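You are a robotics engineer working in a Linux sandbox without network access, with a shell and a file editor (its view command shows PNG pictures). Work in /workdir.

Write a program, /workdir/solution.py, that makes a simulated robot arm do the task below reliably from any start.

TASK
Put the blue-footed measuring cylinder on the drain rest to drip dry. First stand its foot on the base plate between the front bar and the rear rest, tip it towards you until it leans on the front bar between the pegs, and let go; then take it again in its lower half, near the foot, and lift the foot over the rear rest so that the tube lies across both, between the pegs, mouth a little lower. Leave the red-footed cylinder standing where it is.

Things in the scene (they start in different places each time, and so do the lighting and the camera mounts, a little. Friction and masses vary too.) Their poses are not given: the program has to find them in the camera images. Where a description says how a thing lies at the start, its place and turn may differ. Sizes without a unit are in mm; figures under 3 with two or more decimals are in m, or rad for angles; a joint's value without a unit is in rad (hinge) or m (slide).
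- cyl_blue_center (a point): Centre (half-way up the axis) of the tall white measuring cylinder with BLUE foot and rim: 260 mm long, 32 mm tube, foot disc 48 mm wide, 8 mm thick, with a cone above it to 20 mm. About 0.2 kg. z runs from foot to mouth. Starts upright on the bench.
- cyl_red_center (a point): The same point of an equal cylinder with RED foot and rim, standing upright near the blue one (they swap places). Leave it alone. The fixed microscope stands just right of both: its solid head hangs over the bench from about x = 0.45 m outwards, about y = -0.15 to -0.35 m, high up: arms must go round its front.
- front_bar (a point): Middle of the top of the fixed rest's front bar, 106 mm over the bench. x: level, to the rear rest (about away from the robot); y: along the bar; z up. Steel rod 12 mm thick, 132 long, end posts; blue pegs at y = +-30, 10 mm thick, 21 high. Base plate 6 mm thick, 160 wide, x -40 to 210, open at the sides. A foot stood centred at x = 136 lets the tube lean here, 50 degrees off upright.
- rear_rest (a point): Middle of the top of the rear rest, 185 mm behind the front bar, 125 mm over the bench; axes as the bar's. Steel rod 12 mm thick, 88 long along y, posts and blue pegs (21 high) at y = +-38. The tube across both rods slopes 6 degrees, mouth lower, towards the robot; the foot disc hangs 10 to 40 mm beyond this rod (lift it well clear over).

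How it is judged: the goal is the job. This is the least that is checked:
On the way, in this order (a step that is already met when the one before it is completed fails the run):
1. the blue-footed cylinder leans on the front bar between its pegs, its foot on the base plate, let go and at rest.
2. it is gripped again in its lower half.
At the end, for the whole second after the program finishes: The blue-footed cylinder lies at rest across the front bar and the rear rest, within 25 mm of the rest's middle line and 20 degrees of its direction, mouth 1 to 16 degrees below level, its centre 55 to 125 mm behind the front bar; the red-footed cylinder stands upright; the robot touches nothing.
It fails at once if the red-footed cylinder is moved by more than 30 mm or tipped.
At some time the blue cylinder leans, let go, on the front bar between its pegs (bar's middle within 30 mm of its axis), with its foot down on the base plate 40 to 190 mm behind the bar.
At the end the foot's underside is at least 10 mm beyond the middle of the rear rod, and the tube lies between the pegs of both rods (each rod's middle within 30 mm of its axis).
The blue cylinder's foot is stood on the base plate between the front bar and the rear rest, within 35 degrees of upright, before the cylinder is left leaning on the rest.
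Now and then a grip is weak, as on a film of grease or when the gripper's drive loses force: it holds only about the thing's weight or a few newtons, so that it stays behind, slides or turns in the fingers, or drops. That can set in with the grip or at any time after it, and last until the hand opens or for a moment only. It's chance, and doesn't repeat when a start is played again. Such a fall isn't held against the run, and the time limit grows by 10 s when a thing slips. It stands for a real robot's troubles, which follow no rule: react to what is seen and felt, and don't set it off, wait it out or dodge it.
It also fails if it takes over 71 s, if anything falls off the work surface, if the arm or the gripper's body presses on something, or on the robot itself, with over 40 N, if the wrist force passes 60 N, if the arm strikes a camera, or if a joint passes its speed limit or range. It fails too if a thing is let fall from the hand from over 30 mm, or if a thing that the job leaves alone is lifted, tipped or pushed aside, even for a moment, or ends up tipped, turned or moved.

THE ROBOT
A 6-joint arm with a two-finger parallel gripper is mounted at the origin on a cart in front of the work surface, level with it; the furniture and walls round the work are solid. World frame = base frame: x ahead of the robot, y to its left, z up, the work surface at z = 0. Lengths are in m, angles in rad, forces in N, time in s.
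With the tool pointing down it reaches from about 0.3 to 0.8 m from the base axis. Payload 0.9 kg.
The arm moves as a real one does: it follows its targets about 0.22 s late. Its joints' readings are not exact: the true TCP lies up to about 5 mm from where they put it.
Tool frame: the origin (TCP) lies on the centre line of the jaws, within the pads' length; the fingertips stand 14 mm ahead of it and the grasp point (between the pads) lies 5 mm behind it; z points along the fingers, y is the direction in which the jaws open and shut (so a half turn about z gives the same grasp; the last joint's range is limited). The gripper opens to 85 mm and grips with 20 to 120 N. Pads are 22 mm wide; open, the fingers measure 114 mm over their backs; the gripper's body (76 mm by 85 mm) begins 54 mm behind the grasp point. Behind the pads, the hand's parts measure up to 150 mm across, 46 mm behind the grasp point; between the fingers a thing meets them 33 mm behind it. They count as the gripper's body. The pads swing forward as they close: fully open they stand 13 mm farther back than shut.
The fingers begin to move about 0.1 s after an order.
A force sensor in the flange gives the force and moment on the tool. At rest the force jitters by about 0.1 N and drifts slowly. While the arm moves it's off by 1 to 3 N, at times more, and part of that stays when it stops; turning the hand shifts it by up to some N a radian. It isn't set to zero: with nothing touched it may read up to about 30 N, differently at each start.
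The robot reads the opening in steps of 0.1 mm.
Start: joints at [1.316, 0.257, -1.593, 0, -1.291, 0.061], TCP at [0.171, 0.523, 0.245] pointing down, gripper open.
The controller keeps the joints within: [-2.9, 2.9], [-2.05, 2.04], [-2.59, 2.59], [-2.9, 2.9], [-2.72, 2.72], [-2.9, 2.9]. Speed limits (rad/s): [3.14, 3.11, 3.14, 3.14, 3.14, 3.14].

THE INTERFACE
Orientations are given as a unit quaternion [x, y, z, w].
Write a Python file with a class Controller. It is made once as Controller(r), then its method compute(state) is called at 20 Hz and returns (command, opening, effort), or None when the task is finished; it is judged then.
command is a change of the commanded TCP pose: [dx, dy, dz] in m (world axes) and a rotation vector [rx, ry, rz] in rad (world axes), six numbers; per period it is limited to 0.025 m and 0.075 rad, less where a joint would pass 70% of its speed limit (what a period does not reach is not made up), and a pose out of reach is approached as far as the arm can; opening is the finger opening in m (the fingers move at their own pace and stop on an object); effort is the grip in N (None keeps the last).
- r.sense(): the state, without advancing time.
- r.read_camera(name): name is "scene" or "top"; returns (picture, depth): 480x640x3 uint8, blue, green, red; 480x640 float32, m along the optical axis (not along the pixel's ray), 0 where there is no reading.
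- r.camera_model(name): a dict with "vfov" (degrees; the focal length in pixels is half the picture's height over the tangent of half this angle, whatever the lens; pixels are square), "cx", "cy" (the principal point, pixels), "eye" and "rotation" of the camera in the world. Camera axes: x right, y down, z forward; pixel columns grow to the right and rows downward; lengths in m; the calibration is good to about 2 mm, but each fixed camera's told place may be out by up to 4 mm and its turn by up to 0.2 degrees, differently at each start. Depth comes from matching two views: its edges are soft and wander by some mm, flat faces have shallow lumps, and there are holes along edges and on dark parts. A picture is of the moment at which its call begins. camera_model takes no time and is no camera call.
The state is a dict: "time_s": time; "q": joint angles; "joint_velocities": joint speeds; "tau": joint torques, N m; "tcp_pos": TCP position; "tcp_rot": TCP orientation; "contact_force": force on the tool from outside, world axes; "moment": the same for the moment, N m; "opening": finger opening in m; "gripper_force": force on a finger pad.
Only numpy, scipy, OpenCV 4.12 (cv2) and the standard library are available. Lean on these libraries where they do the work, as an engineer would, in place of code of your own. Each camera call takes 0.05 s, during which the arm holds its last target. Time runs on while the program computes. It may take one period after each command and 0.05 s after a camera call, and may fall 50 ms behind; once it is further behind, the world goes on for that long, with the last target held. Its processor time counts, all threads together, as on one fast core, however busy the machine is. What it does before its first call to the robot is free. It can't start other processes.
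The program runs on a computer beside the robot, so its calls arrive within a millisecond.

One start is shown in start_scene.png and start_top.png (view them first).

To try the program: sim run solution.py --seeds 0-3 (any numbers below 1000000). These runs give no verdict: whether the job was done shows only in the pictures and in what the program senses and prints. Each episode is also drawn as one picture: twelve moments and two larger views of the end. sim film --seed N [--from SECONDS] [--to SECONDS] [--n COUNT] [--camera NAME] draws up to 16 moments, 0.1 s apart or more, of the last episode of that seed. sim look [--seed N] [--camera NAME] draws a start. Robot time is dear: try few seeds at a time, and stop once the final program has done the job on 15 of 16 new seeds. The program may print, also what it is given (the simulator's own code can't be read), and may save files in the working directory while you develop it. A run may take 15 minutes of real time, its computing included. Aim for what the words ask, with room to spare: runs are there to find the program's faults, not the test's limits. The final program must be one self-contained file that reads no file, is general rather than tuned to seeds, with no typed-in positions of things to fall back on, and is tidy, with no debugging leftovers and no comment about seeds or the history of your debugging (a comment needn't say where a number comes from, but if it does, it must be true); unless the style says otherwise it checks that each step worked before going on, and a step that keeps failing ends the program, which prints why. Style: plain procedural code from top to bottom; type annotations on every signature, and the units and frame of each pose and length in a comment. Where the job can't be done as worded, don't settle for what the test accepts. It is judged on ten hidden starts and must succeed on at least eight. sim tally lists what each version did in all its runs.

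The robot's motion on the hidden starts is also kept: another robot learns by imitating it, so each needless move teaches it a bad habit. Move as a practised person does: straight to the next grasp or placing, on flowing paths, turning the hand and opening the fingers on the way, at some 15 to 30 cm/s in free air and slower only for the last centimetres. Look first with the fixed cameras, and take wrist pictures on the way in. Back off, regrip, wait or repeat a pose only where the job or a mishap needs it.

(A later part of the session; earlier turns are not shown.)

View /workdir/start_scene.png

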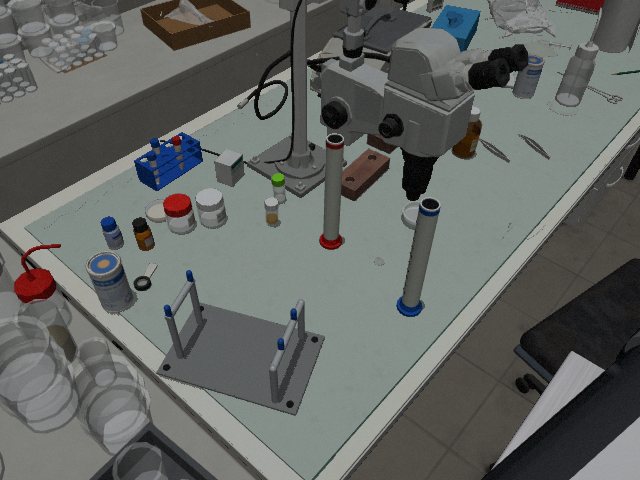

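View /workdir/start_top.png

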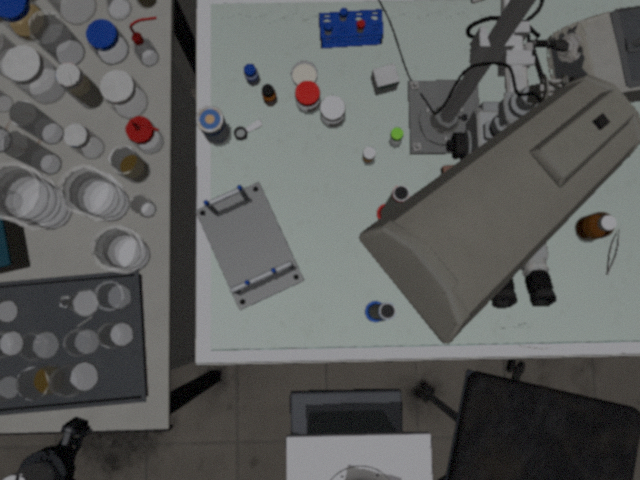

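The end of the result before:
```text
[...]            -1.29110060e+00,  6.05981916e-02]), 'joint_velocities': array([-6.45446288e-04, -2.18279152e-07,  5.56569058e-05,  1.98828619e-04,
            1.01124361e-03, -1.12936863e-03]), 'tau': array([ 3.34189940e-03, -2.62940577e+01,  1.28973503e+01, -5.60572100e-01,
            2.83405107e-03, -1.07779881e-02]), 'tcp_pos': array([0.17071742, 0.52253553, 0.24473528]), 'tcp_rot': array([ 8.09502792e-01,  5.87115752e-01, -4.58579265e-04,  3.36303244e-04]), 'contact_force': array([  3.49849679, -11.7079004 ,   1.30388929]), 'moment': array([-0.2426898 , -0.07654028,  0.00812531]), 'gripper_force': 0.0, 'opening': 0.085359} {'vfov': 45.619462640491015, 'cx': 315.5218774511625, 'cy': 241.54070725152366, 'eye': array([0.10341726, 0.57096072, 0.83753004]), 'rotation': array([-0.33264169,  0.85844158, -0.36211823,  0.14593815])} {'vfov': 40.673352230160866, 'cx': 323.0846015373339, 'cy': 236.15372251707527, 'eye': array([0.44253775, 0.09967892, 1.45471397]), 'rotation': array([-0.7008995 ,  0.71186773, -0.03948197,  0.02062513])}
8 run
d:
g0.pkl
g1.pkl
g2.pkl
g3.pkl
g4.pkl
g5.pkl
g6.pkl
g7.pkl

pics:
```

```bash
cd /workdir; cat > v.py <<'E'
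import pickle,numpy as np,cv2
D=[pickle.load(open(f'd/g{k}.pkl','rb')) for k in range(8)]
for n in('scene','top'):
    im=np.vstack([np.hstack([D[3*j+i][n][0][0] if 3*j+i<8 else cv2.applyColorMap(np.uint8(np.clip((D[0][n][0][1]-(.6 if n=='scene' else 1.1))*(250 if n=='scene' else 600),0,255)),cv2.COLORMAP_TURBO) for i in range(3)]) for j in range(3)])
    cv2.imwrite(f'{n}.png',im)
E
python3 v.py; python3 -c "import matplotlib" ; pip list 2>/dev/null
```

View /workdir/scene.png

View /workdir/top.png

```text
Traceback (most recent call last):
  File "<string>", line 1, in <module>
    import matplotlib
ModuleNotFoundError: No module named 'matplotlib'
```

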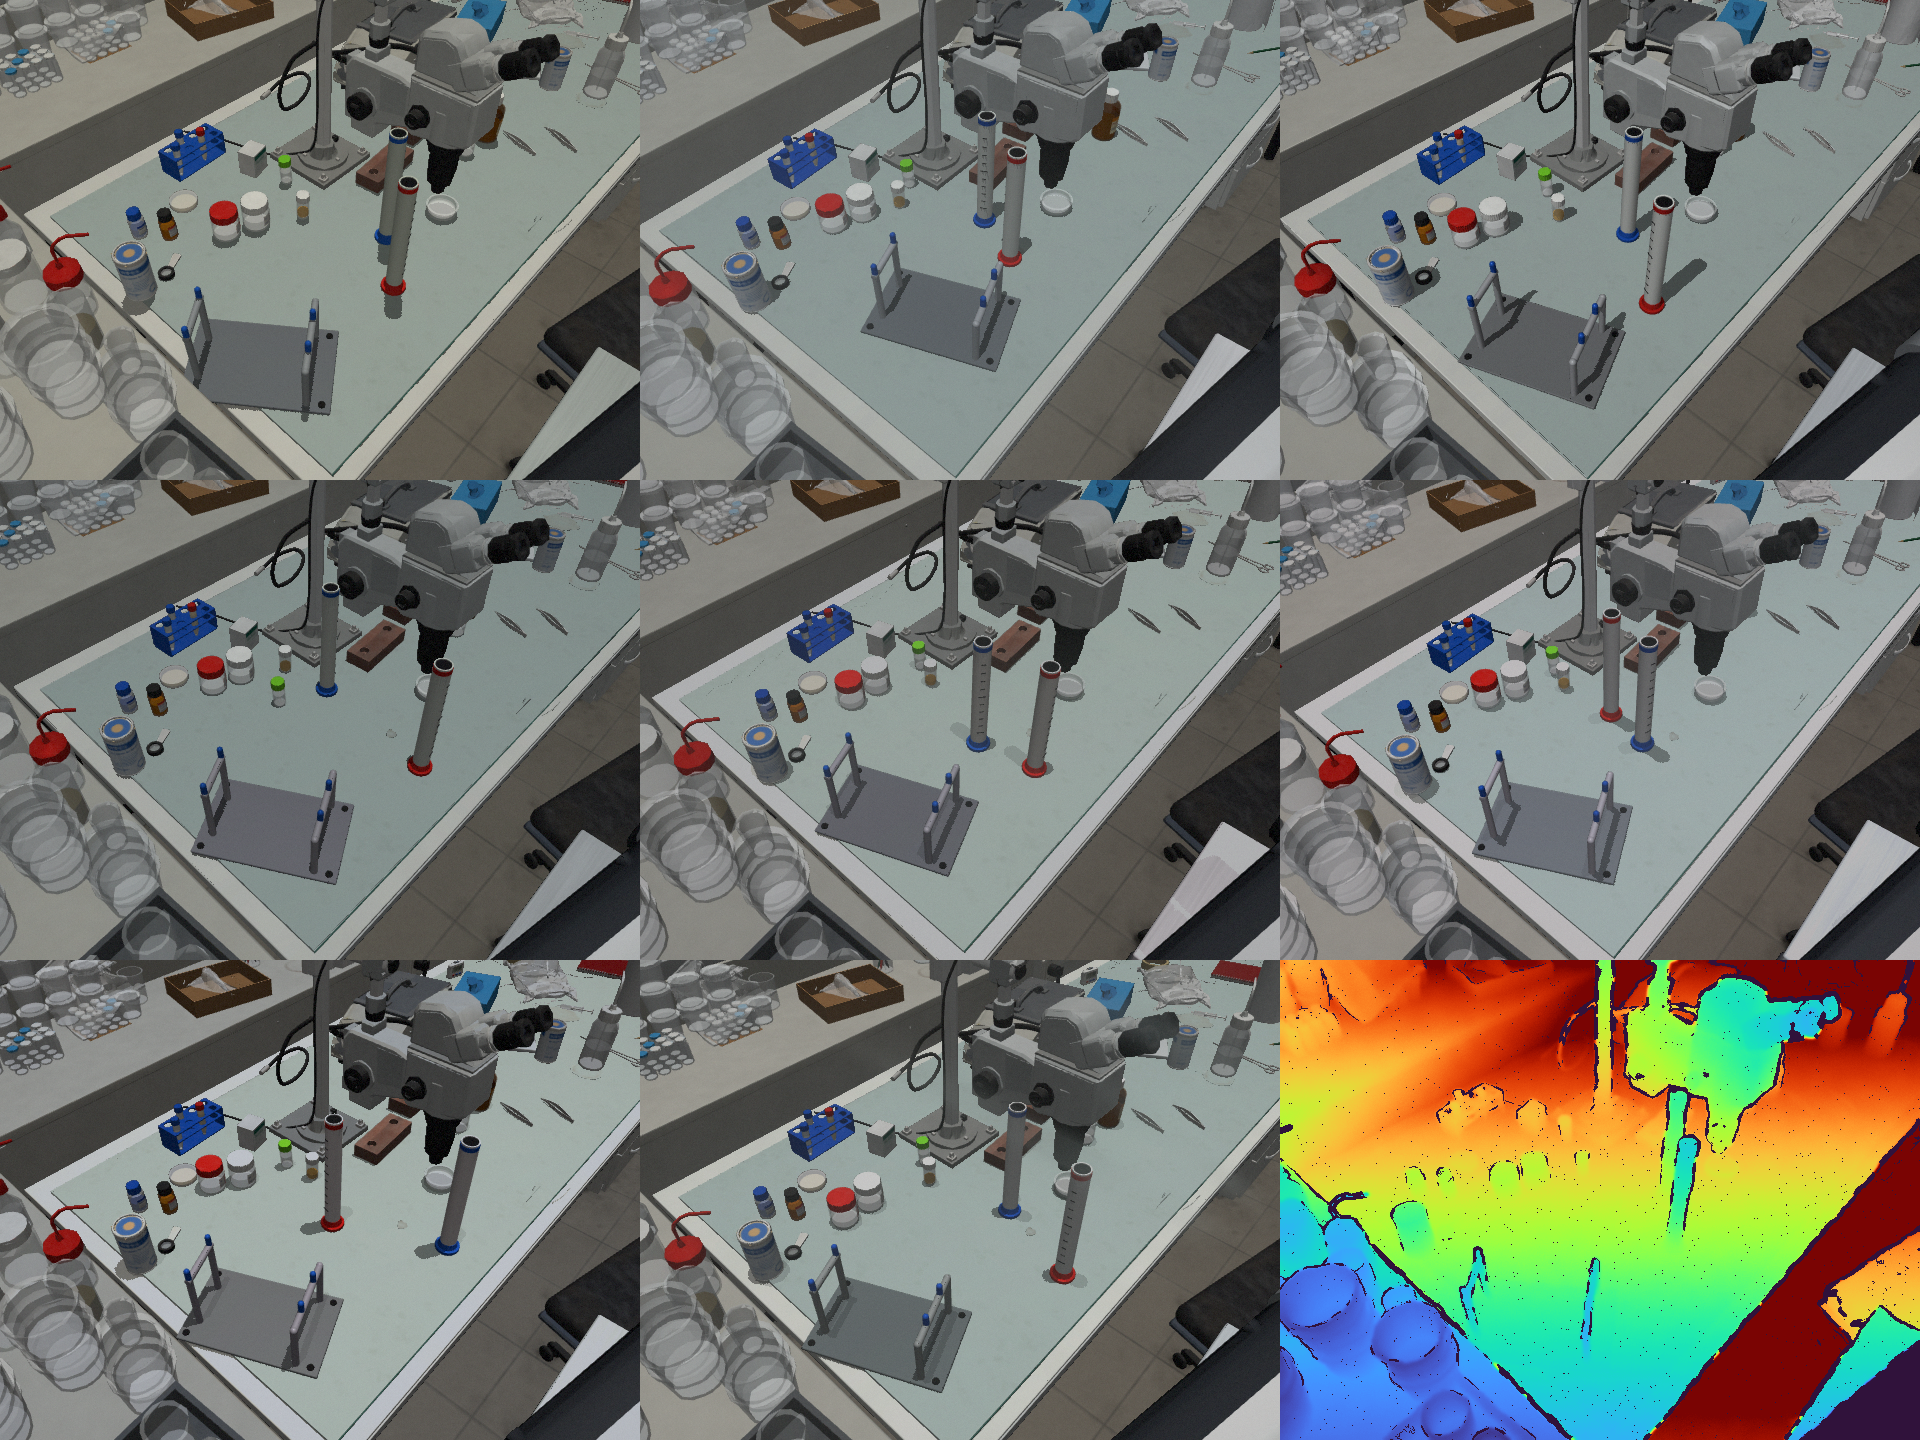

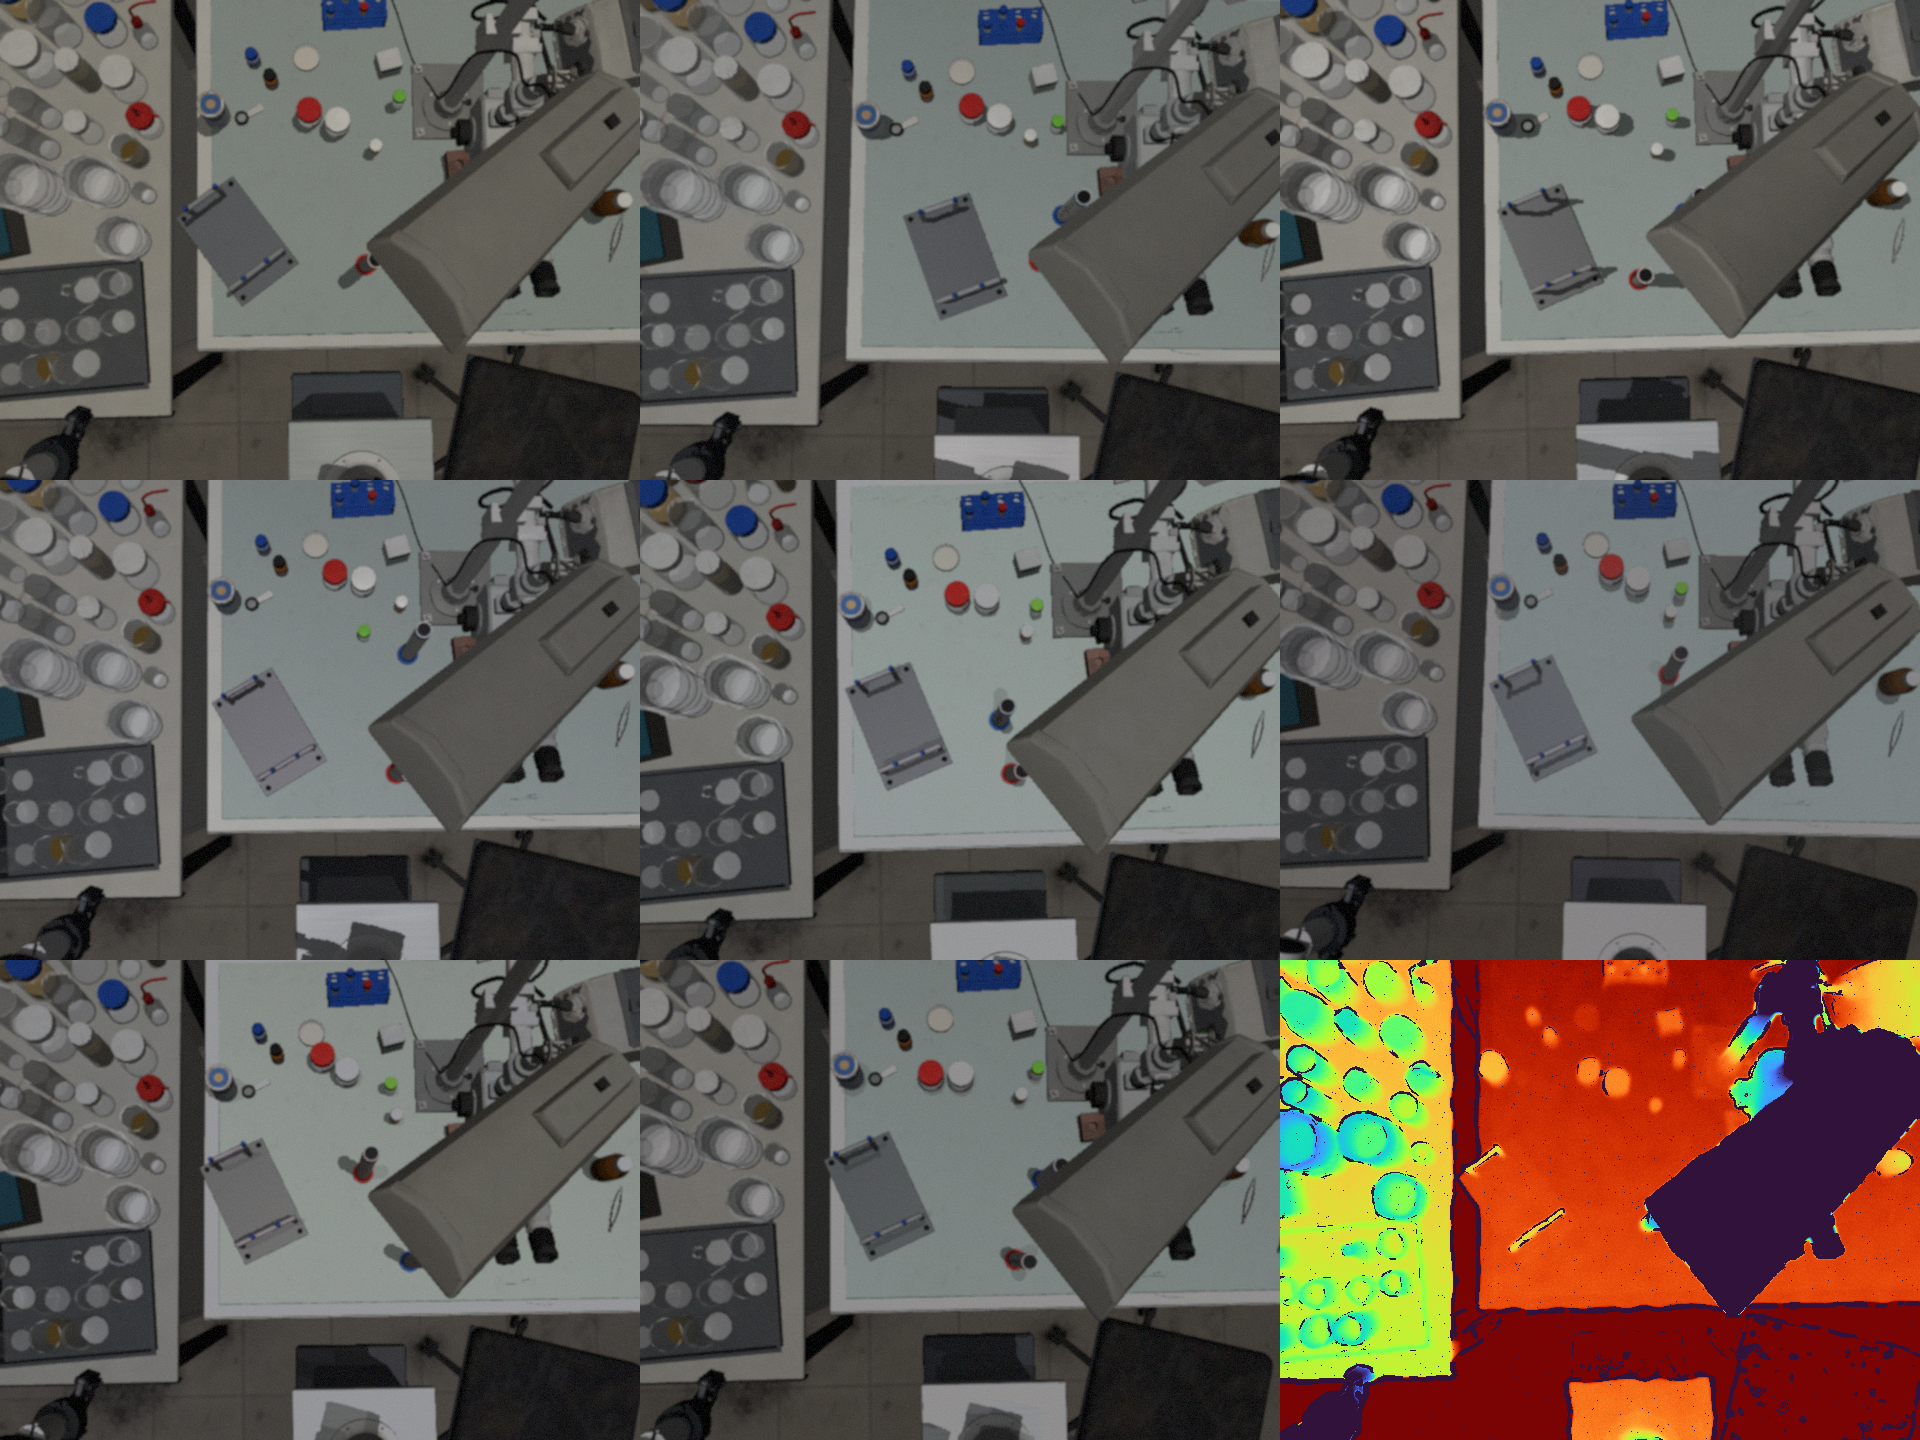

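```bash
cd /workdir; cat > u.py <<'E'
import pickle,numpy as np,cv2
from scipy.spatial.transform import Rotation as R
D=[pickle.load(open(f'd/g{k}.pkl','rb')) for k in range(8)]
def cloud(dep,m):
    f=240/np.tan(np.radians(m['vfov']/2)); v,u=np.mgrid[:480,:640]
    P=np.stack([(u-m['cx'])/f*dep,(v-m['cy'])/f*dep,dep],-1)
    return P@R.from_quat(m['rotation']).as_matrix().T+m['eye']
E
cat > v2.py <<'E'
from u import *
S=700
def hm(ds,zmax):
    H=np.full((900,1000),-1.)
    for d in ds:
      for n in('scene','top'):
        dep=d[n][0][1];P=cloud(dep,d[n+'_m'])[dep>0]
        P=P[(P[:,2]<zmax)]
        r=((1.1-P[:,0])*S).astype(int);c=((.75-P[:,1])*S).astype(int)
        k=(r>=0)&(r<900)&(c>=0)&(c<1000)
        np.maximum.at(H,(r[k],c[k]),P[k,2])
    H=cv2.dilate(H,np.ones((2,2)))
    im=cv2.applyColorMap(np.uint8(np.clip(H/zmax*255,0,255)),cv2.COLORMAP_TURBO)
    for x in np.arange(0,1.1,.1):
        r=int((1.1-x)*S);cv2.line(im,(0,r),(1000,r),(150,150,150),1);cv2.putText(im,f'{x:.1f}',(0,r),0,.5,(255,255,255))
    for y in np.arange(-.6,.75,.1):
        c=int((.75-y)*S);cv2.line(im,(c,0),(c,900),(150,150,150),1);cv2.putText(im,f'{y:.1f}',(c,890),0,.5,(255,255,255))
    return im
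cv2.imwrite('hm.png',np.hstack([hm(D,.5),hm(D[:1],1.0)]))
d=D[0]
cv2.imwrite('z.png',np.hstack([cv2.resize(d['scene'][0][0][110:430,160:480],None,fx=3,fy=3,interpolation=cv2.INTER_CUBIC),cv2.resize(d['top'][0][0][160:320,160:320],None,fx=6,fy=6,interpolation=cv2.INTER_CUBIC)]))
E
python3 v2.py
```

View /workdir/hm.png

View /workdir/z.png

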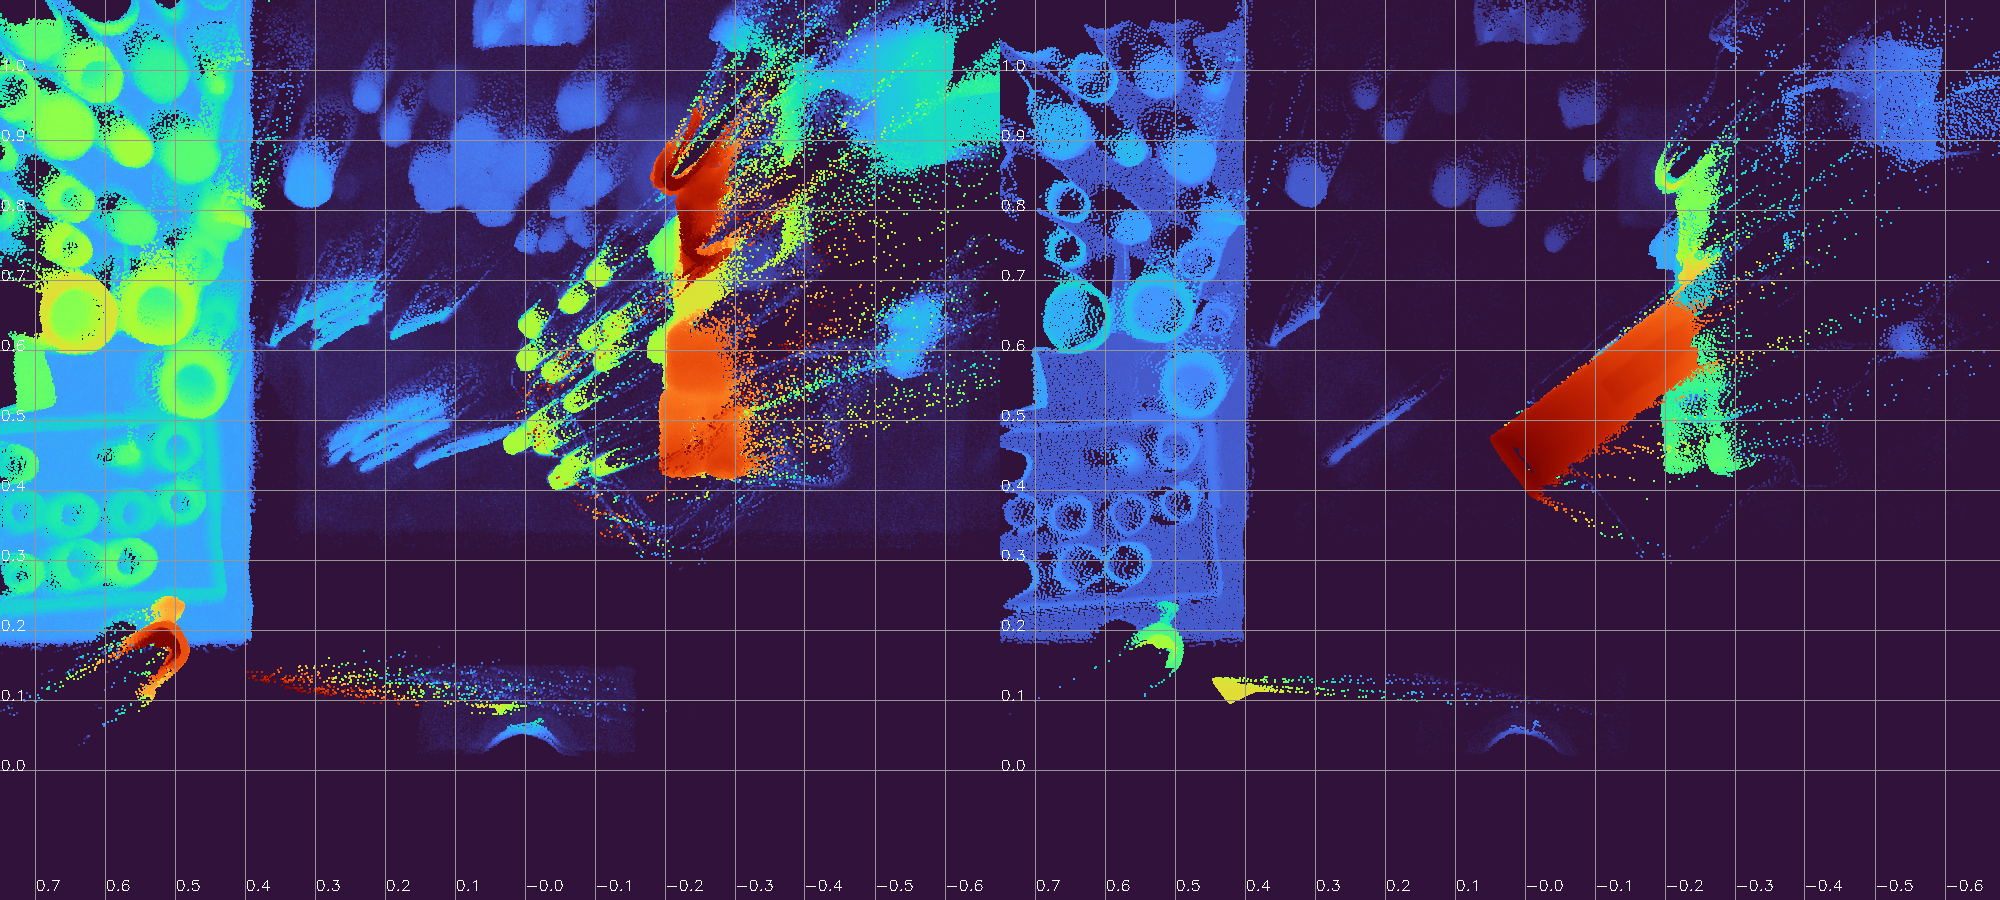

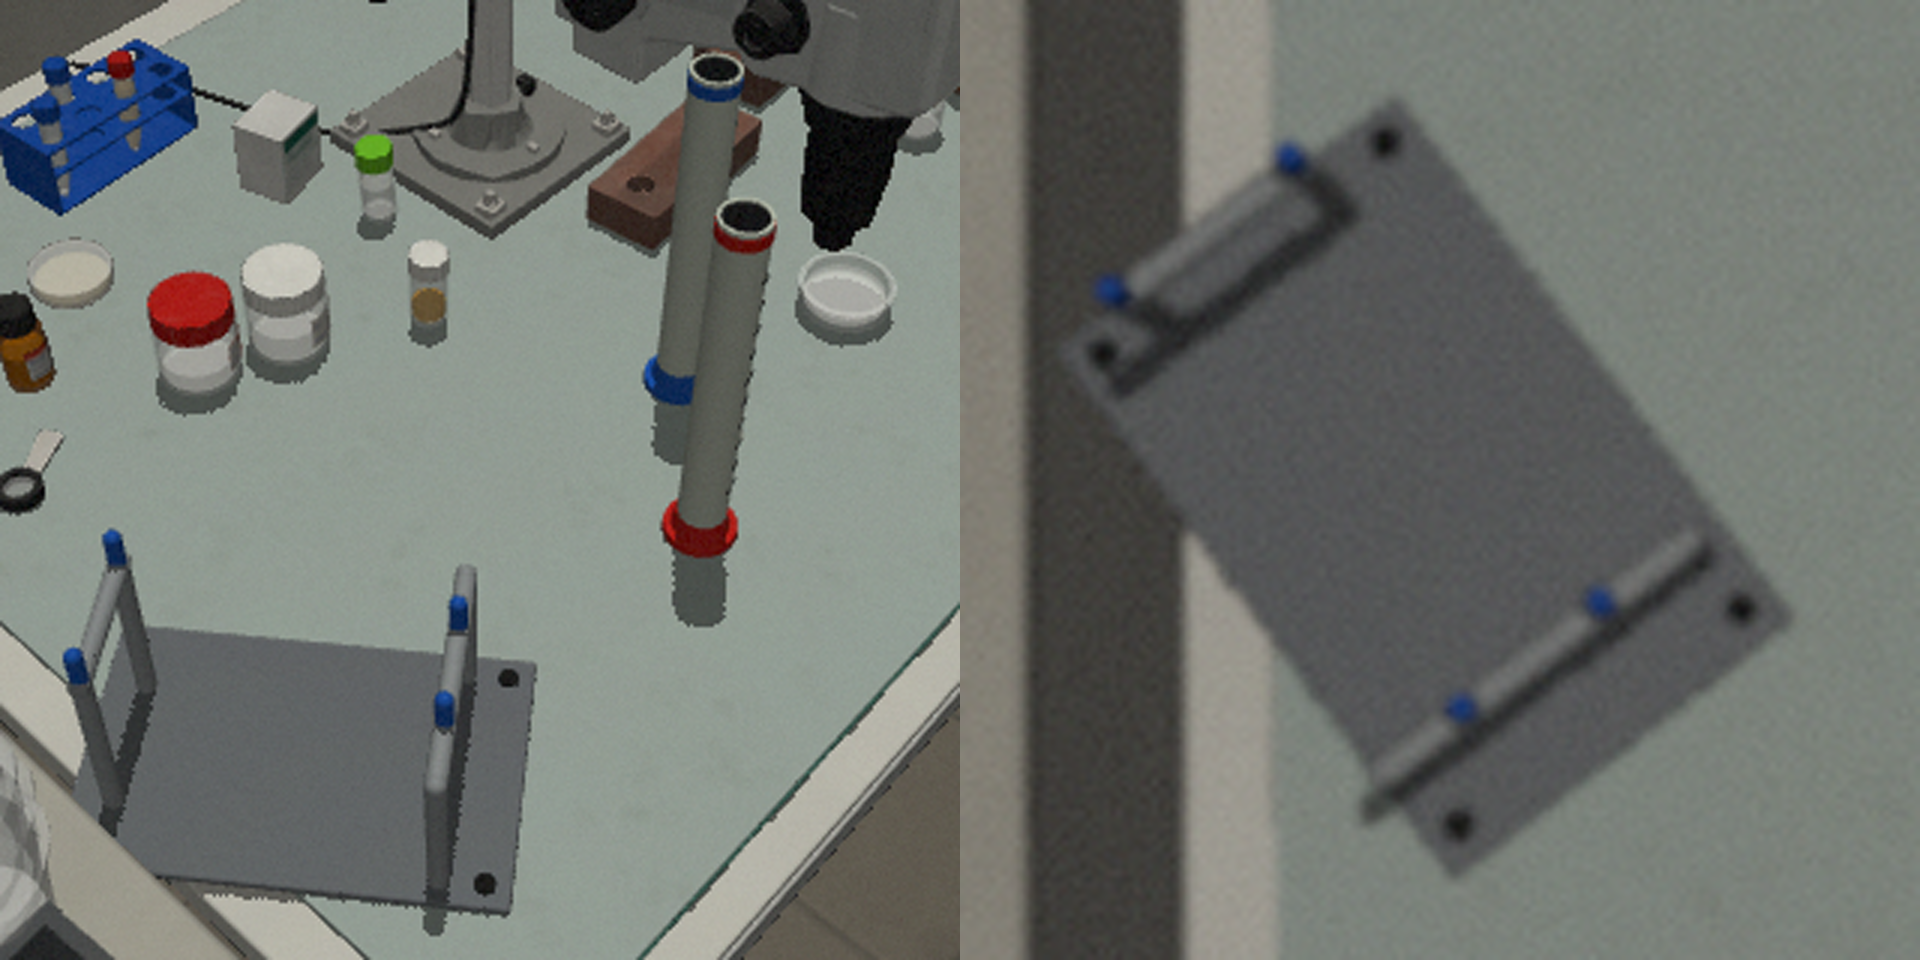

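```bash
cd /workdir; cat > v3.py <<'E'
from u import *
np.set_printoptions(precision=1,suppress=True,linewidth=160)
for k,d in enumerate(D):
  print('---',k)
  for n in('scene','top'):
    im,dep=d[n][0];m=d[n+'_m'];P=cloud(dep,m)
    b=P[(dep>0)&(abs(P[...,2])<.012)&(P[...,0]>.36)&(P[...,0]<.9)&(P[...,1]<.3)&(P[...,1]>-.3)&(im[...,1].astype(int)-im[...,2]>4)]
    A=np.c_[b[:,0]-.55,b[:,1]-.1,np.ones(len(b))];c=np.linalg.lstsq(A,b[:,2],rcond=None)[0]
    print(n,'plane mrad,mm',c*1e3,'sd',(A@c-b[:,2]).std()*1e3)
    if k>2: continue
    hsv=cv2.cvtColor(im,cv2.COLOR_BGR2HSV)
    M=cv2.inRange(hsv,(100,110,35),(125,255,255))
    N,L,st,ce=cv2.connectedComponentsWithStats(M)
    f=240/np.tan(np.radians(m['vfov']/2));Rm=R.from_quat(m['rotation']).as_matrix()
    for i in range(1,N):
        kk=(L==i)&(dep>0)
        if st[i,4]<4: continue
        p=np.median(P[kk],0) if kk.any() else np.zeros(3)
        ray=Rm@[(ce[i,0]-m['cx'])/f,(ce[i,1]-m['cy'])/f,1]
        h=lambda z:(m['eye']+ray*(z-m['eye'][2])/ray[2])[:2]*1e3
        if .3<h(.12)[0]/1e3<.9 and -.3<h(.12)[1]/1e3<.42: print('  ',st[i,4],kk.sum(),p*1e3,h(.1165),h(.1355),np.median(hsv[L==i],0))
E
python3 v3.py
```

```text
--- 0
scene plane mrad,mm [ 1.5  4.  -2.7] sd 2.6813041136578777
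   78 70 [ 579.2 -103.4  248.3] [ 681.5 -258.1] [ 667.2 -236.1] [109.  208.   78.5]
   21 21 [951.3 225.5  32.6] [867.4 261.6] [848.2 270. ] [112. 149.  73.]
   159 149 [585.  -98.1   6.1] [526.   -9.2] [515.7   6.3] [108. 212.  83.]
   259 258 [843.7 310.1  99.1] [826.5 316.5] [808.4 323.5] [108. 145. 136.]
   118 118 [815.1 312.7  79.5] [785.1 327. ] [768.  333.7] [107. 149.  69.]
   68 36 [658.6 296.7 125.6] [669.7 291.1] [655.7 298.7] [109.  207.5  80. ]
   63 55 [504.6 192.6 107.7] [502.9 196.1] [493.2 206.3] [109. 210.  81.]
   73 65 [613.8 358.1 127. ] [623.9 353.3] [611.1 359.3] [109. 211.  81.]
   67 66 [471.  240.7 108.8] [468.1 244.1] [459.3 253. ] [109. 206.  83.]
top plane mrad,mm [ 0.6  3.1 -1.3] sd 3.6752480876773235
   153 153 [837.5 315.1 100.4] [833.4 312.2] [827.8 309. ] [108. 130. 109.]
   17 8 [654.3 302.3 117.2] [656.8 303.5] [653.7 300.5] [111. 171.  90.]
   20 6 [610.2 361.9 121.6] [612.1 365.8] [609.7 361.9] [111.  163.5  91.5]
   14 4 [498.1 197.4 104.3] [500.2 197.6] [499.4 196. ] [111.  163.5 101.5]
   16 15 [464.6 247.3 105.3] [465.1 245.7] [464.8 243.5] [110.  151.5 102.5]
--- 1
scene plane mrad,mm [-2.9  3.8  0.8] sd 3.123168560483948
   75 70 [ 623.9 -119.8  249.6] [ 742.5 -274.6] [ 726.1 -252.5] [111. 166.  87.]
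   214 213 [ 622.2 -113.5    8. ] [558.8 -28.2] [547.2 -12.6] [110.5 160.  109. ]
   191 171 [955.8 225.5  60.2] [898.1 250. ] [877.6 258.3] [111. 148. 116.]
   57 41 [656.7 111.6 122.6] [659.8 105.7] [645.5 117.8] [111. 142.  97.]
   7 7 [944.  227.1  35.2] [859.6 262. ] [840.1 270. ] [113. 117.  84.]
   263 263 [835.5 309.3 102.5] [821.7 313.7] [803.2 320.3] [108. 132. 142.]
   62 62 [623.4 185.4 127.2] [633.  178.7] [619.4 188.9] [111. 143.  96.]
   63 40 [470.   58.9 110.2] [469.9  61.7] [460.6  75. ] [111. 149.  96.]
   4 4 [812.3 294.   81.9] [780.3 306.1] [762.9 313. ] [107.5 116.5  72. ]
   16 16 [808.7 308.8  78.3] [774.7 321.4] [757.4 327.8] [109. 113.  78.]
   63 51 [451.2 114.4 109.5] [449.6 117.6] [440.9 129.4] [111. 159.  94.]
top plane mrad,mm [-1.1  0.5  0.5] sd 3.7388726865838637
   154 152 [844.4 309.7 102. ] [839.6 307.7] [833.9 304.8] [109.  134.  110.5]
   15 5 [653.3 116.3 128.4] [658.2 117.2] [655.1 117. ] [110. 160.  99.]
   86 78 [ 638.4 -110.5    7.6] [622.5 -97.2] [619.9 -94.4] [111.  167.5 104. ]
   15 1 [626.3 186.7 129. ] [631.1 189.9] [628.4 188.6] [111. 158.  97.]
   14 14 [478.5  59.5  99.2] [478.   60.5] [477.4  61.1] [112.  139.5  98. ]
   14 13 [457.2 117.5 107.9] [457.9 116.8] [457.6 116.6] [111.  154.5  99. ]
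--- 2
scene plane mrad,mm [ 1.8  3.6 -2.2] sd 2.6254644221079113
   76 63 [610.9 -87.  246.4] [ 720.2 -231.2] [ 704.5 -210.6] [110. 209. 100.]
   192 175 [956.7 233.1  59.2] [899.9 256.2] [879.5 264.2] [110. 213. 110.]
   21 21 [949.1 230.6  30.4] [862.1 264.3] [842.7 272.1] [112. 170.  70.]
   220 220 [607.2 -83.6   5.9] [545.8  -1.8] [534.5  12.9] [110.  215.  119.5]
   270 268 [837.1 316.  101.9] [822.4 320.3] [804.  326.6] [108. 149. 136.]
   129 128 [813.6 318.7  77.8] [781.2 330.9] [763.9 336.9] [108. 160.  69.]
   64 41 [662.  213.8 121.5] [668.2 208.5] [653.8 217.7] [110.  210.5 102.5]
   70 49 [626.7 285.6 127. ] [639.4 280.4] [625.8 287.7] [110.  212.   99.5]
   64 49 [481.2 154.  108. ] [480.1 157.8] [470.6 168.3] [110.  210.5 103. ]
   73 61 [460.7 209.9 110.3] [458.5 212.6] [449.5 221.8] [110. 211. 102.]
top plane mrad,mm [ 2.   2.2 -2.8] sd 3.8205952042211977
   144 142 [845.7 311.6  97.8] [840.1 309.2] [834.3 306.1] [108.  134.  120.5]
   11 8 [663.8 212.  120.4] [665.5 213.6] [662.2 211.8] [111. 158.  93.]
   11 6 [636.3 283.5 114.6] [636.8 284.9] [633.9 282.1] [111. 152.  86.]
   12 0 [0. 0. 0.] [623.1 -76. ] [620.3 -73.7] [112.  135.5 114.5]
   11 11 [487.2 152.3 101.3] [487.6 151.4] [486.8 150.4] [112. 145. 104.]
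   10 4 [465.3 207.4 106.7] [465.1 207.2] [464.5 205.4] [112. 159. 107.]
--- 3
scene plane mrad,mm [ 1.4 -3.   0.8] sd 2.252348003938301
top plane mrad,mm [-1.6 -5.8  3.3] sd 3.6022832683288413
--- 4
scene plane mrad,mm [0.3 0.7 0.8] sd 2.3984328643672956
top plane mrad,mm [ 0.4 -0.9 -1. ] sd 3.6720385039815624
--- 5
scene plane mrad,mm [1.5 3.4 4.4] sd 2.5156067853292243
top plane mrad,mm [ 3.   2.4 -3.4] sd 3.947583142469761
--- 6
scene plane mrad,mm [-0.9 -1.8 -0.6] sd 2.3737756452185277
top plane mrad,mm [-0.9 -2.2 -3. ] sd 3.8254951376342223
--- 7
scene plane mrad,mm [ 0.2  6.8 -0.8] sd 2.953935942666394
top plane mrad,mm [ 3.2  3.4 -2. ] sd 3.974729402184583
```

```bash
cd /workdir; cat > p1.py <<'E'
"""Lay the blue-footed measuring cylinder on the drain rest.

Units: m, rad, N, s. Frames:
  world  the robot's base: x ahead, y left, z up, bench at z = 0.
  rest   on the bench under the middle of the front bar: x to the rear rod, z up.
  tube   at the middle of the foot's underside: z to the mouth.
  tool   at the TCP: z along the fingers, y across the jaws.
A pose is a 4x4 matrix that maps its own frame into the frame named beside it.
"""
from itertools import permutations
from typing import Any, Callable, Generator, NamedTuple

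import cv2
import numpy as np
from scipy.interpolate import BSpline
from scipy.optimize import least_squares
from scipy.spatial import cKDTree
from scipy.spatial.transform import Rotation

Array = np.ndarray
X, Y, Z = np.eye(3)

# The cylinder (m, tube frame).
LENGTH, TUBE_R, FOOT_R = 0.260, 0.016, 0.024
FOOT_MARK, RIM_MARK = 0.008, 0.250  # middles of the coloured foot and rim along z

# The drain rest (m, rest frame).
PLATE_Z, ROD_R = 0.006, 0.006
FRONT_ROD = np.array([0.0, 0.0, 0.100])  # middle of the rod's axis
REAR_ROD = np.array([0.185, 0.0, 0.119])
PEGS = np.array([[0.0, 0.030, 0.1165], [0.0, -0.030, 0.1165],
                 [0.185, 0.038, 0.1355], [0.185, -0.038, 0.1355]])  # their middles
STAND_X = 0.136

# The part of the world that is searched (m, world): lowest and highest corner.
SEARCHED = np.array([[0.22, -0.45, -0.02], [0.95, 0.385, 0.50]])


class Camera(NamedTuple):
    name: str
    eye: Array   # m, world
    rays: Array  # 480x640x3, world directions, scaled to 1 m along the optical axis


class View(NamedTuple):
    eye: Array     # m, world
    points: Array  # Nx3, m, world: all that stands above the bench
    blue: list[Array]  # one set of points (m, world) for each blue patch
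    red: list[Array]


class Tube(NamedTuple):
    foot: Array  # m, middle of the foot's underside
    axis: Array  # unit vector from foot to mouth


# ---------------------------------------------------------------- geometry

def unit(v: Array) -> Array:
    return v / np.linalg.norm(v, axis=-1, keepdims=True)


def turn(axis: Array, angle: float) -> Array:
    return Rotation.from_rotvec(axis * angle).as_matrix()


def pose(rotation: Array, position: Array) -> Array:
    result = np.eye(4)
    result[:3, :3], result[:3, 3] = rotation, position
    return result


def apply(frame: Array, points: Array) -> Array:
    return points @ frame[:3, :3].T + frame[:3, 3]


def along_and_off(tube: Tube, points: Array) -> tuple[Array, Array]:
    """Each point's distance (m) along the axis from the foot, and off the axis."""
    along = (points - tube.foot) @ tube.axis
    return along, np.linalg.norm(points - tube.foot - along[..., None] * tube.axis, axis=-1)


# ---------------------------------------------------------------- seeing

def make_camera(robot: Any, name: str) -> Camera:
    model = robot.camera_model(name)
    focal = 240 / np.tan(np.radians(model["vfov"]) / 2)  # pixels
    row, column = np.mgrid[:480, :640]
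    rays = np.dstack([(column - model["cx"]) / focal, (row - model["cy"]) / focal, np.ones(row.shape)])
    rays = rays @ Rotation.from_quat(model["rotation"]).as_matrix().T
    return Camera(name, np.array(model["eye"]), rays.astype(np.float32))


def colour_mask(picture: Array, colour: str) -> Array:
    if colour == "red":  # swapping the channels moves red to the hue of blue
        return cv2.inRange(cv2.cvtColor(picture, cv2.COLOR_RGB2HSV), (112, 110, 35), (128, 255, 255))
    return cv2.inRange(cv2.cvtColor(picture, cv2.COLOR_BGR2HSV), (102, 105, 35), (122, 255, 255))


def make_view(camera: Camera, picture: Array, depth: Array) -> View:
    cloud = cv2.add(camera.rays * depth[..., None], (*camera.eye, 0))  # m, world
    valid = (cv2.inRange(cloud, tuple(SEARCHED[0]), tuple(SEARCHED[1])) > 0) & (depth > 0)
    step = cv2.morphologyEx(depth, cv2.MORPH_GRADIENT, np.ones((3, 3), np.uint8))  # m
    patches = []
    for colour in ("blue", "red"):
        count, labels = cv2.connectedComponents(colour_mask(picture, colour))
        chosen = valid & (labels > 0)
        points, labels = cloud[chosen], labels[chosen]
        patches.append([points[labels == i] for i in np.flatnonzero(np.bincount(labels, minlength=count) >= 10)])
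    return View(camera.eye, cloud[valid & (step < 0.015) & (cloud[..., 2] > 0.014)], *patches)


def level_camera(camera: Camera, depth: Array) -> Camera:
    """Correct the camera's height so that it sees the bench at z = 0."""
    points = (camera.rays * depth[..., None])[::3, ::3].reshape(-1, 3) + camera.eye  # m, world
    bench = np.all(np.abs(points - [0.58, 0.03, 0.0]) < [0.22, 0.28, 0.012], axis=1)
    return camera._replace(eye=camera.eye - Z * np.median(points[bench, 2]))


def find_rest(camera: Camera, picture: Array) -> Array | None:
    """The rest's pose (world), from where the sight lines to its pegs cross their heights."""
    _, _, stats, centres = cv2.connectedComponentsWithStats(colour_mask(picture, "blue"))
    centres = centres[(stats[:, cv2.CC_STAT_AREA] >= 4) & (stats[:, cv2.CC_STAT_AREA] <= 130)]
    rays = np.array([cv2.getRectSubPix(camera.rays, (1, 1), tuple(c))[0, 0] for c in centres]).reshape(-1, 3)
    # spots[peg, patch]: where that patch would be if it were that peg (m, world; x + iy)
    spots = camera.eye + rays * ((PEGS[:, 2, None] - camera.eye[2]) / rays[:, 2])[..., None]
    inside = np.all((spots[0] > SEARCHED[0]) & (spots[0] < SEARCHED[1] + 0.03), axis=1)
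    spots = spots[:, inside] @ [1, 1j, 0]
    pegs = PEGS @ [1, 1j, 0]
    best, best_score = None, 0.0
    for a, b in ((0, 2), (1, 3)):
        for i, j in permutations(range(spots.shape[1]), 2):
            spin = (spots[b, j] - spots[a, i]) / (pegs[b] - pegs[a])
            if abs(abs(spin) - 1) > 0.04 or spin.real < 0:
                continue
            miss = np.abs(spots - (spots[a, i] + spin * (pegs - pegs[a]))[:, None])  # m
            found = np.flatnonzero(miss.min(axis=1) < 0.005)
            score = len(found) - 10 * miss.min(axis=1)[found].sum()
            if len(found) >= 3 and score > best_score:
                best, best_score = (pegs[found], spots[found, miss.argmin(axis=1)[found]]), score
    if best is None:
        return None
    model, seen = best
    heading = np.angle(np.vdot(model - model.mean(), seen - seen.mean()))
    origin = seen.mean() - np.exp(1j * heading) * model.mean()
    return pose(turn(Z, heading), np.array([origin.real, origin.imag, 0.0]))


def find_tube(views: list[View], colour: str, rest: Array) -> Tube | None:
    """The cylinder of this colour (world), in any attitude: a 32 mm tube that starts at a coloured patch."""
    pegs = cKDTree(apply(rest, PEGS))
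    patches, marks, cores = [], [], []
    for view in views:
        cores.append(view.points + 0.8 * TUBE_R * unit(view.points - view.eye))  # near the axis, if on the tube
        for patch in getattr(view, colour):
            patch = patch[pegs.query(patch)[0] > 0.016]
            if len(patch) >= 10:
                middle = np.median(patch, axis=0)
                patches.append(patch)
                marks.append(middle + 0.8 * TUBE_R * unit(middle - view.eye))
    cores = np.vstack(cores)[::3].astype(np.float32)
    best, best_score = None, 8.0
    for mark in marks:
        offsets = cores - mark.astype(np.float32)
        reach = np.linalg.norm(offsets, axis=1)
        offsets, reach = offsets[reach < 0.24], reach[reach < 0.24]
        far = offsets[reach > 0.09]
        ends = [m - mark for m in marks if abs(np.linalg.norm(m - mark) - (RIM_MARK - FOOT_MARK)) < 0.02]
        if len(far) == 0:
            continue
        axes = unit(np.vstack([far[::len(far) // 150 + 1], *ends])).astype(np.float32)
        along = axes @ offsets.T
        which, point = np.nonzero((along > 0) & (reach ** 2 - along ** 2 < 0.014 ** 2))
        filled = np.zeros((len(axes), 16))  # points in each 15 mm of each guessed axis
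        np.add.at(filled, (which, np.minimum(along[which, point] / 0.015, 15).astype(int)), 1)
        score = np.minimum(filled / 12, 1).sum(axis=1)
        score[len(axes) - len(ends):] += 3
        if score.max() > best_score:
            best, best_score = Tube(mark, axes[score.argmax()].astype(float)), score.max()
    if best is None:
        return None

    points = np.vstack([view.points for view in views])
    sights = np.vstack([unit(view.points - view.eye) for view in views])
    across = np.linalg.svd(best.axis[None])[2][1:]  # two directions square to the axis
    for band in (0.012, 0.006):  # m
        along, off = along_and_off(best, points)
        near = (along > 0.02) & (along < 0.225) & (off < TUBE_R + band)
        skin, sight, start = points[near], sights[near], best
        if len(skin) < 100:
            return None

        def shifted(p: Array) -> Tube:
            return Tube(start.foot + p[:2] @ across, unit(start.axis + p[2:] @ across / LENGTH))

        fit = least_squares(lambda p: along_and_off(shifted(p), skin)[1] - TUBE_R, np.zeros(4),
                            loss="soft_l1", f_scale=0.002, x_scale=0.001, max_nfev=8)
        best = shifted(fit.x)

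    along, off = along_and_off(best, np.vstack(patches))
    here = along[(off < 0.03) & (np.abs(along) < 0.025)]
    there = along[(off < 0.03) & (np.abs(along - (RIM_MARK - FOOT_MARK)) < 0.025)]
    if abs(best.axis[2]) > 0.4:
        starts_at_foot = best.axis[2] > 0
    else:  # the foot shows more colour than the rim
        starts_at_foot = len(here) > len(there)
    if not starts_at_foot:
        best, here, there = Tube(best.foot, -best.axis), -there, -here
    shifts = [np.median(s) - mark for s, mark in ((here, FOOT_MARK), (there, RIM_MARK)) if len(s) >= 10]
    return Tube(best.foot + np.mean(shifts) * best.axis, best.axis) if shifts else None
E
cat > t1.py <<'E'
from u import D
from p1 import *
import time
np.set_printoptions(precision=1,suppress=True,linewidth=160)
class Rb:
    def __init__(s,d): s.d=d
    def camera_model(s,n): return s.d[n+'_m']
for d in D:
    cams=[level_camera(make_camera(Rb(d),n),d[n][0][1]) for n in('scene','top')]
    t=time.time();rs=[find_rest(c,d[c.name][0][0]) for c in cams]
    print('rest',[(r[:2,3]*1e3,round(np.degrees(np.arctan2(r[1,0],r[0,0])),1).item()) for r in rs],round(time.time()-t,3))
    c=cams[0]
    for j in range(2):
      t=time.time();v=make_view(c,*d['scene'][j]);t1=time.time()
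      for col in('blue','red'):
        t2=time.time();T=find_tube([v],col,rs[0]);t3=time.time()
        # reference: dark mouth
        im=d['scene'][j][0];m=T.foot+T.axis*.26
        dd=np.linalg.norm(c.eye+c.rays*((.26-c.eye[2])/c.rays[...,2:])-m,axis=-1)
        k=(dd<.018)&(im.max(-1)<45); ray=c.rays[k].mean(0); ref=c.eye+ray*(.26-c.eye[2])/ray[2]
        print('  ',col,T.foot*1e3,m*1e3,'err mouth',(m-ref)[:2]*1e3,'foot',(T.foot-ref)[:2]*1e3,k.sum(),round(t1-t,3),round(t3-t2,3))
E
OMP_NUM_THREADS=1 python3 t1.py
```

```text
rest [(array([486.7, 218.4]), 36.4), (array([482.8, 221.9]), 36.2)] 0.007
   blue [ 587.2 -117.3    0.8] [ 586.6 -115.6  260.8] err mouth [-0.1 -1.9] foot [ 0.4 -3.6] 87 0.01 0.026
   red [499.2 -20.8  -0.2] [495.9 -22.  259.8] err mouth [-0.1 -2.9] foot [ 3.3 -1.7] 117 0.01 0.017
   blue [ 585.4 -117.4    0.5] [ 585.9 -116.   260.5] err mouth [-0.5 -1.9] foot [-1.  -3.3] 91 0.009 0.017
   red [497.5 -21.3  -0.6] [496.2 -21.4 259.4] err mouth [ 0.3 -2.3] foot [ 1.6 -2.2] 117 0.009 0.017
rest [(array([459.2,  89.7]), 20.3), (array([467.7,  88.7]), 20.3)] 0.002
   blue [ 635.3 -127.3   -0.4] [ 632.4 -128.   259.6] err mouth [ 1.2 -3.2] foot [ 4.2 -2.4] 73 0.009 0.02
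   red [531.1 -73.8   0.1] [528.  -75.4 260.1] err mouth [ 0.5 -4.1] foot [ 3.6 -2.6] 96 0.009 0.018
   blue [ 634.1 -129.2    0.1] [ 633.4 -125.2  260. ] err mouth [ 1.8 -0.1] foot [ 2.5 -4.2] 76 0.009 0.022
   red [528.6 -75.8  -0.1] [529.2 -73.8 259.8] err mouth [ 1.7 -2.6] foot [ 1.  -4.5] 96 0.009 0.018
rest [(array([469.6, 184.1]), 21.6), (array([476.5, 179.4]), 21.6)] 0.002
   blue [618.7 -98.   -0.9] [615.6 -96.1 259.1] err mouth [-0.5 -2.1] foot [ 2.6 -4. ] 85 0.009 0.022
   red [468.8  13.    0.1] [469.5  10.6 260.1] err mouth [ 2.7 -4. ] foot [ 2.  -1.6] 129 0.009 0.016
   blue [618.2 -97.8  -0.2] [617.4 -97.3 259.8] err mouth [ 1.3 -3.2] foot [ 2.  -3.8] 85 0.01 0.021
   red [467.9  12.3   0.6] [470.3  11.2 260.5] err mouth [ 3.6 -3.5] foot [ 1.2 -2.3] 129 0.01 0.015
rest [(array([464.2, 175.7]), 30.2), (array([463.5, 170.2]), 30.1)] 0.003
   blue [ 716.9 -104.3    1.6] [ 713.2 -104.2  261.6] err mouth [1.5 0.1] foot [ 5.1 -0.1] 84 0.011 0.02
   red [441.9 -71.2   0. ] [441.7 -70.1 260. ] err mouth [-0.7 -0.5] foot [-0.5 -1.6] 144 0.011 0.017
   blue [ 717.5 -102.9    1.1] [ 712.9 -105.9  261. ] err mouth [ 1.7 -0.6] foot [6.3 2.4] 90 0.009 0.017
   red [442.5 -70.7   0.5] [439.8 -70.6 260.5] err mouth [-1.3 -0.6] foot [ 1.4 -0.7] 133 0.009 0.018
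rest [(array([504.8, 191.9]), 21.6), (array([502.8, 191.7]), 21.1)] 0.002
   blue [594.1  -7.2   0.6] [591.8  -7.6 260.6] err mouth [ 0.7 -2.2] foot [ 3.  -1.8] 97 0.009 0.018
   red [471.2 -29.    0.5] [472.1 -31.5 260.5] err mouth [ 2.5 -0. ] foot [1.6 2.4] 132 0.009 0.015
   blue [593.6  -7.8  -0.2] [591.8  -6.7 259.8] err mouth [ 0.6 -1.2] foot [ 2.4 -2.4] 98 0.009 0.017
   red [471.7 -27.7  -0.2] [471.3 -32.3 259.8] err mouth [2.4 0.1] foot [2.8 4.8] 137 0.009 0.016
rest [(array([487.5, 183.6]), 26.5), (array([488.1, 179.7]), 26.6)] 0.002
   blue [571.7 -43.5   1.1] [569.5 -45.5 261.1] err mouth [ 0.7 -5.2] foot [ 2.9 -3.2] 90 0.009 0.016
   red [670.3 -67.4   0.8] [671.7 -67.6 260.8] err mouth [ 2.5 -3.7] foot [ 1.1 -3.4] 75 0.009 0.016
   blue [571.9 -41.2   0.4] [571.4 -46.2 260.3] err mouth [ 2.7 -5.6] foot [ 3.2 -0.5] 87 0.009 0.017
   red [670.1 -67.8   0.9] [671.4 -65.4 260.9] err mouth [ 2.3 -1.3] foot [ 0.9 -3.7] 76 0.009 0.018
rest [(array([502.5, 209.6]), 25.2), (array([499.9, 208.9]), 24.9)] 0.002
   blue [ 437.6 -111.9   -0.3] [ 434.3 -113.4  259.7] err mouth [-1.8 -1.3] foot [1.5 0.2] 110 0.009 0.019
   red [640.4 -10.8   0.9] [643.8  -9.2 260.9] err mouth [1.5 0.3] foot [-1.8 -1.3] 93 0.009 0.017
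   blue [ 438.7 -112.8    0.8] [ 436.2 -111.7  260.8] err mouth [-0.   0.4] foot [ 2.5 -0.7] 110 0.009 0.018
   red [642.1  -9.3   0.6] [644.3  -9.7 260.6] err mouth [ 2.2 -0.3] foot [-0.1  0.1] 92 0.009 0.015
rest [(array([487.5, 215.7]), 23.9), (array([492.6, 214.1]), 24.1)] 0.002
   blue [ 600.7 -114.2    0.1] [ 591.7 -123.1  259.8] err mouth [-2.7 -3.5] foot [6.3 5.4] 29 0.009 0.015
   red [420.  -50.    1.4] [418.2 -56.6 261.3] err mouth [nan nan] foot [nan nan] 0 0.009 0.015
   blue [ 600.  -115.2    0.7] [ 593.9 -119.9  260.6] err mouth [1.1 0.9] foot [7.1 5.6] 23 0.009 0.017
   red [418.5 -50.7   1.5] [418.3 -56.2 261.5] err mouth [nan nan] foot [nan nan] 0 0.009 0.014
/workdir/t1.py:20: RuntimeWarning: Mean of empty slice.
  k=(dd<.018)&(im.max(-1)<45); ray=c.rays[k].mean(0); ref=c.eye+ray*(.26-c.eye[2])/ray[2]
numpy/_core/_methods.py:136: RuntimeWarning: invalid value encountered in divide
  ret = um.true_divide(
```

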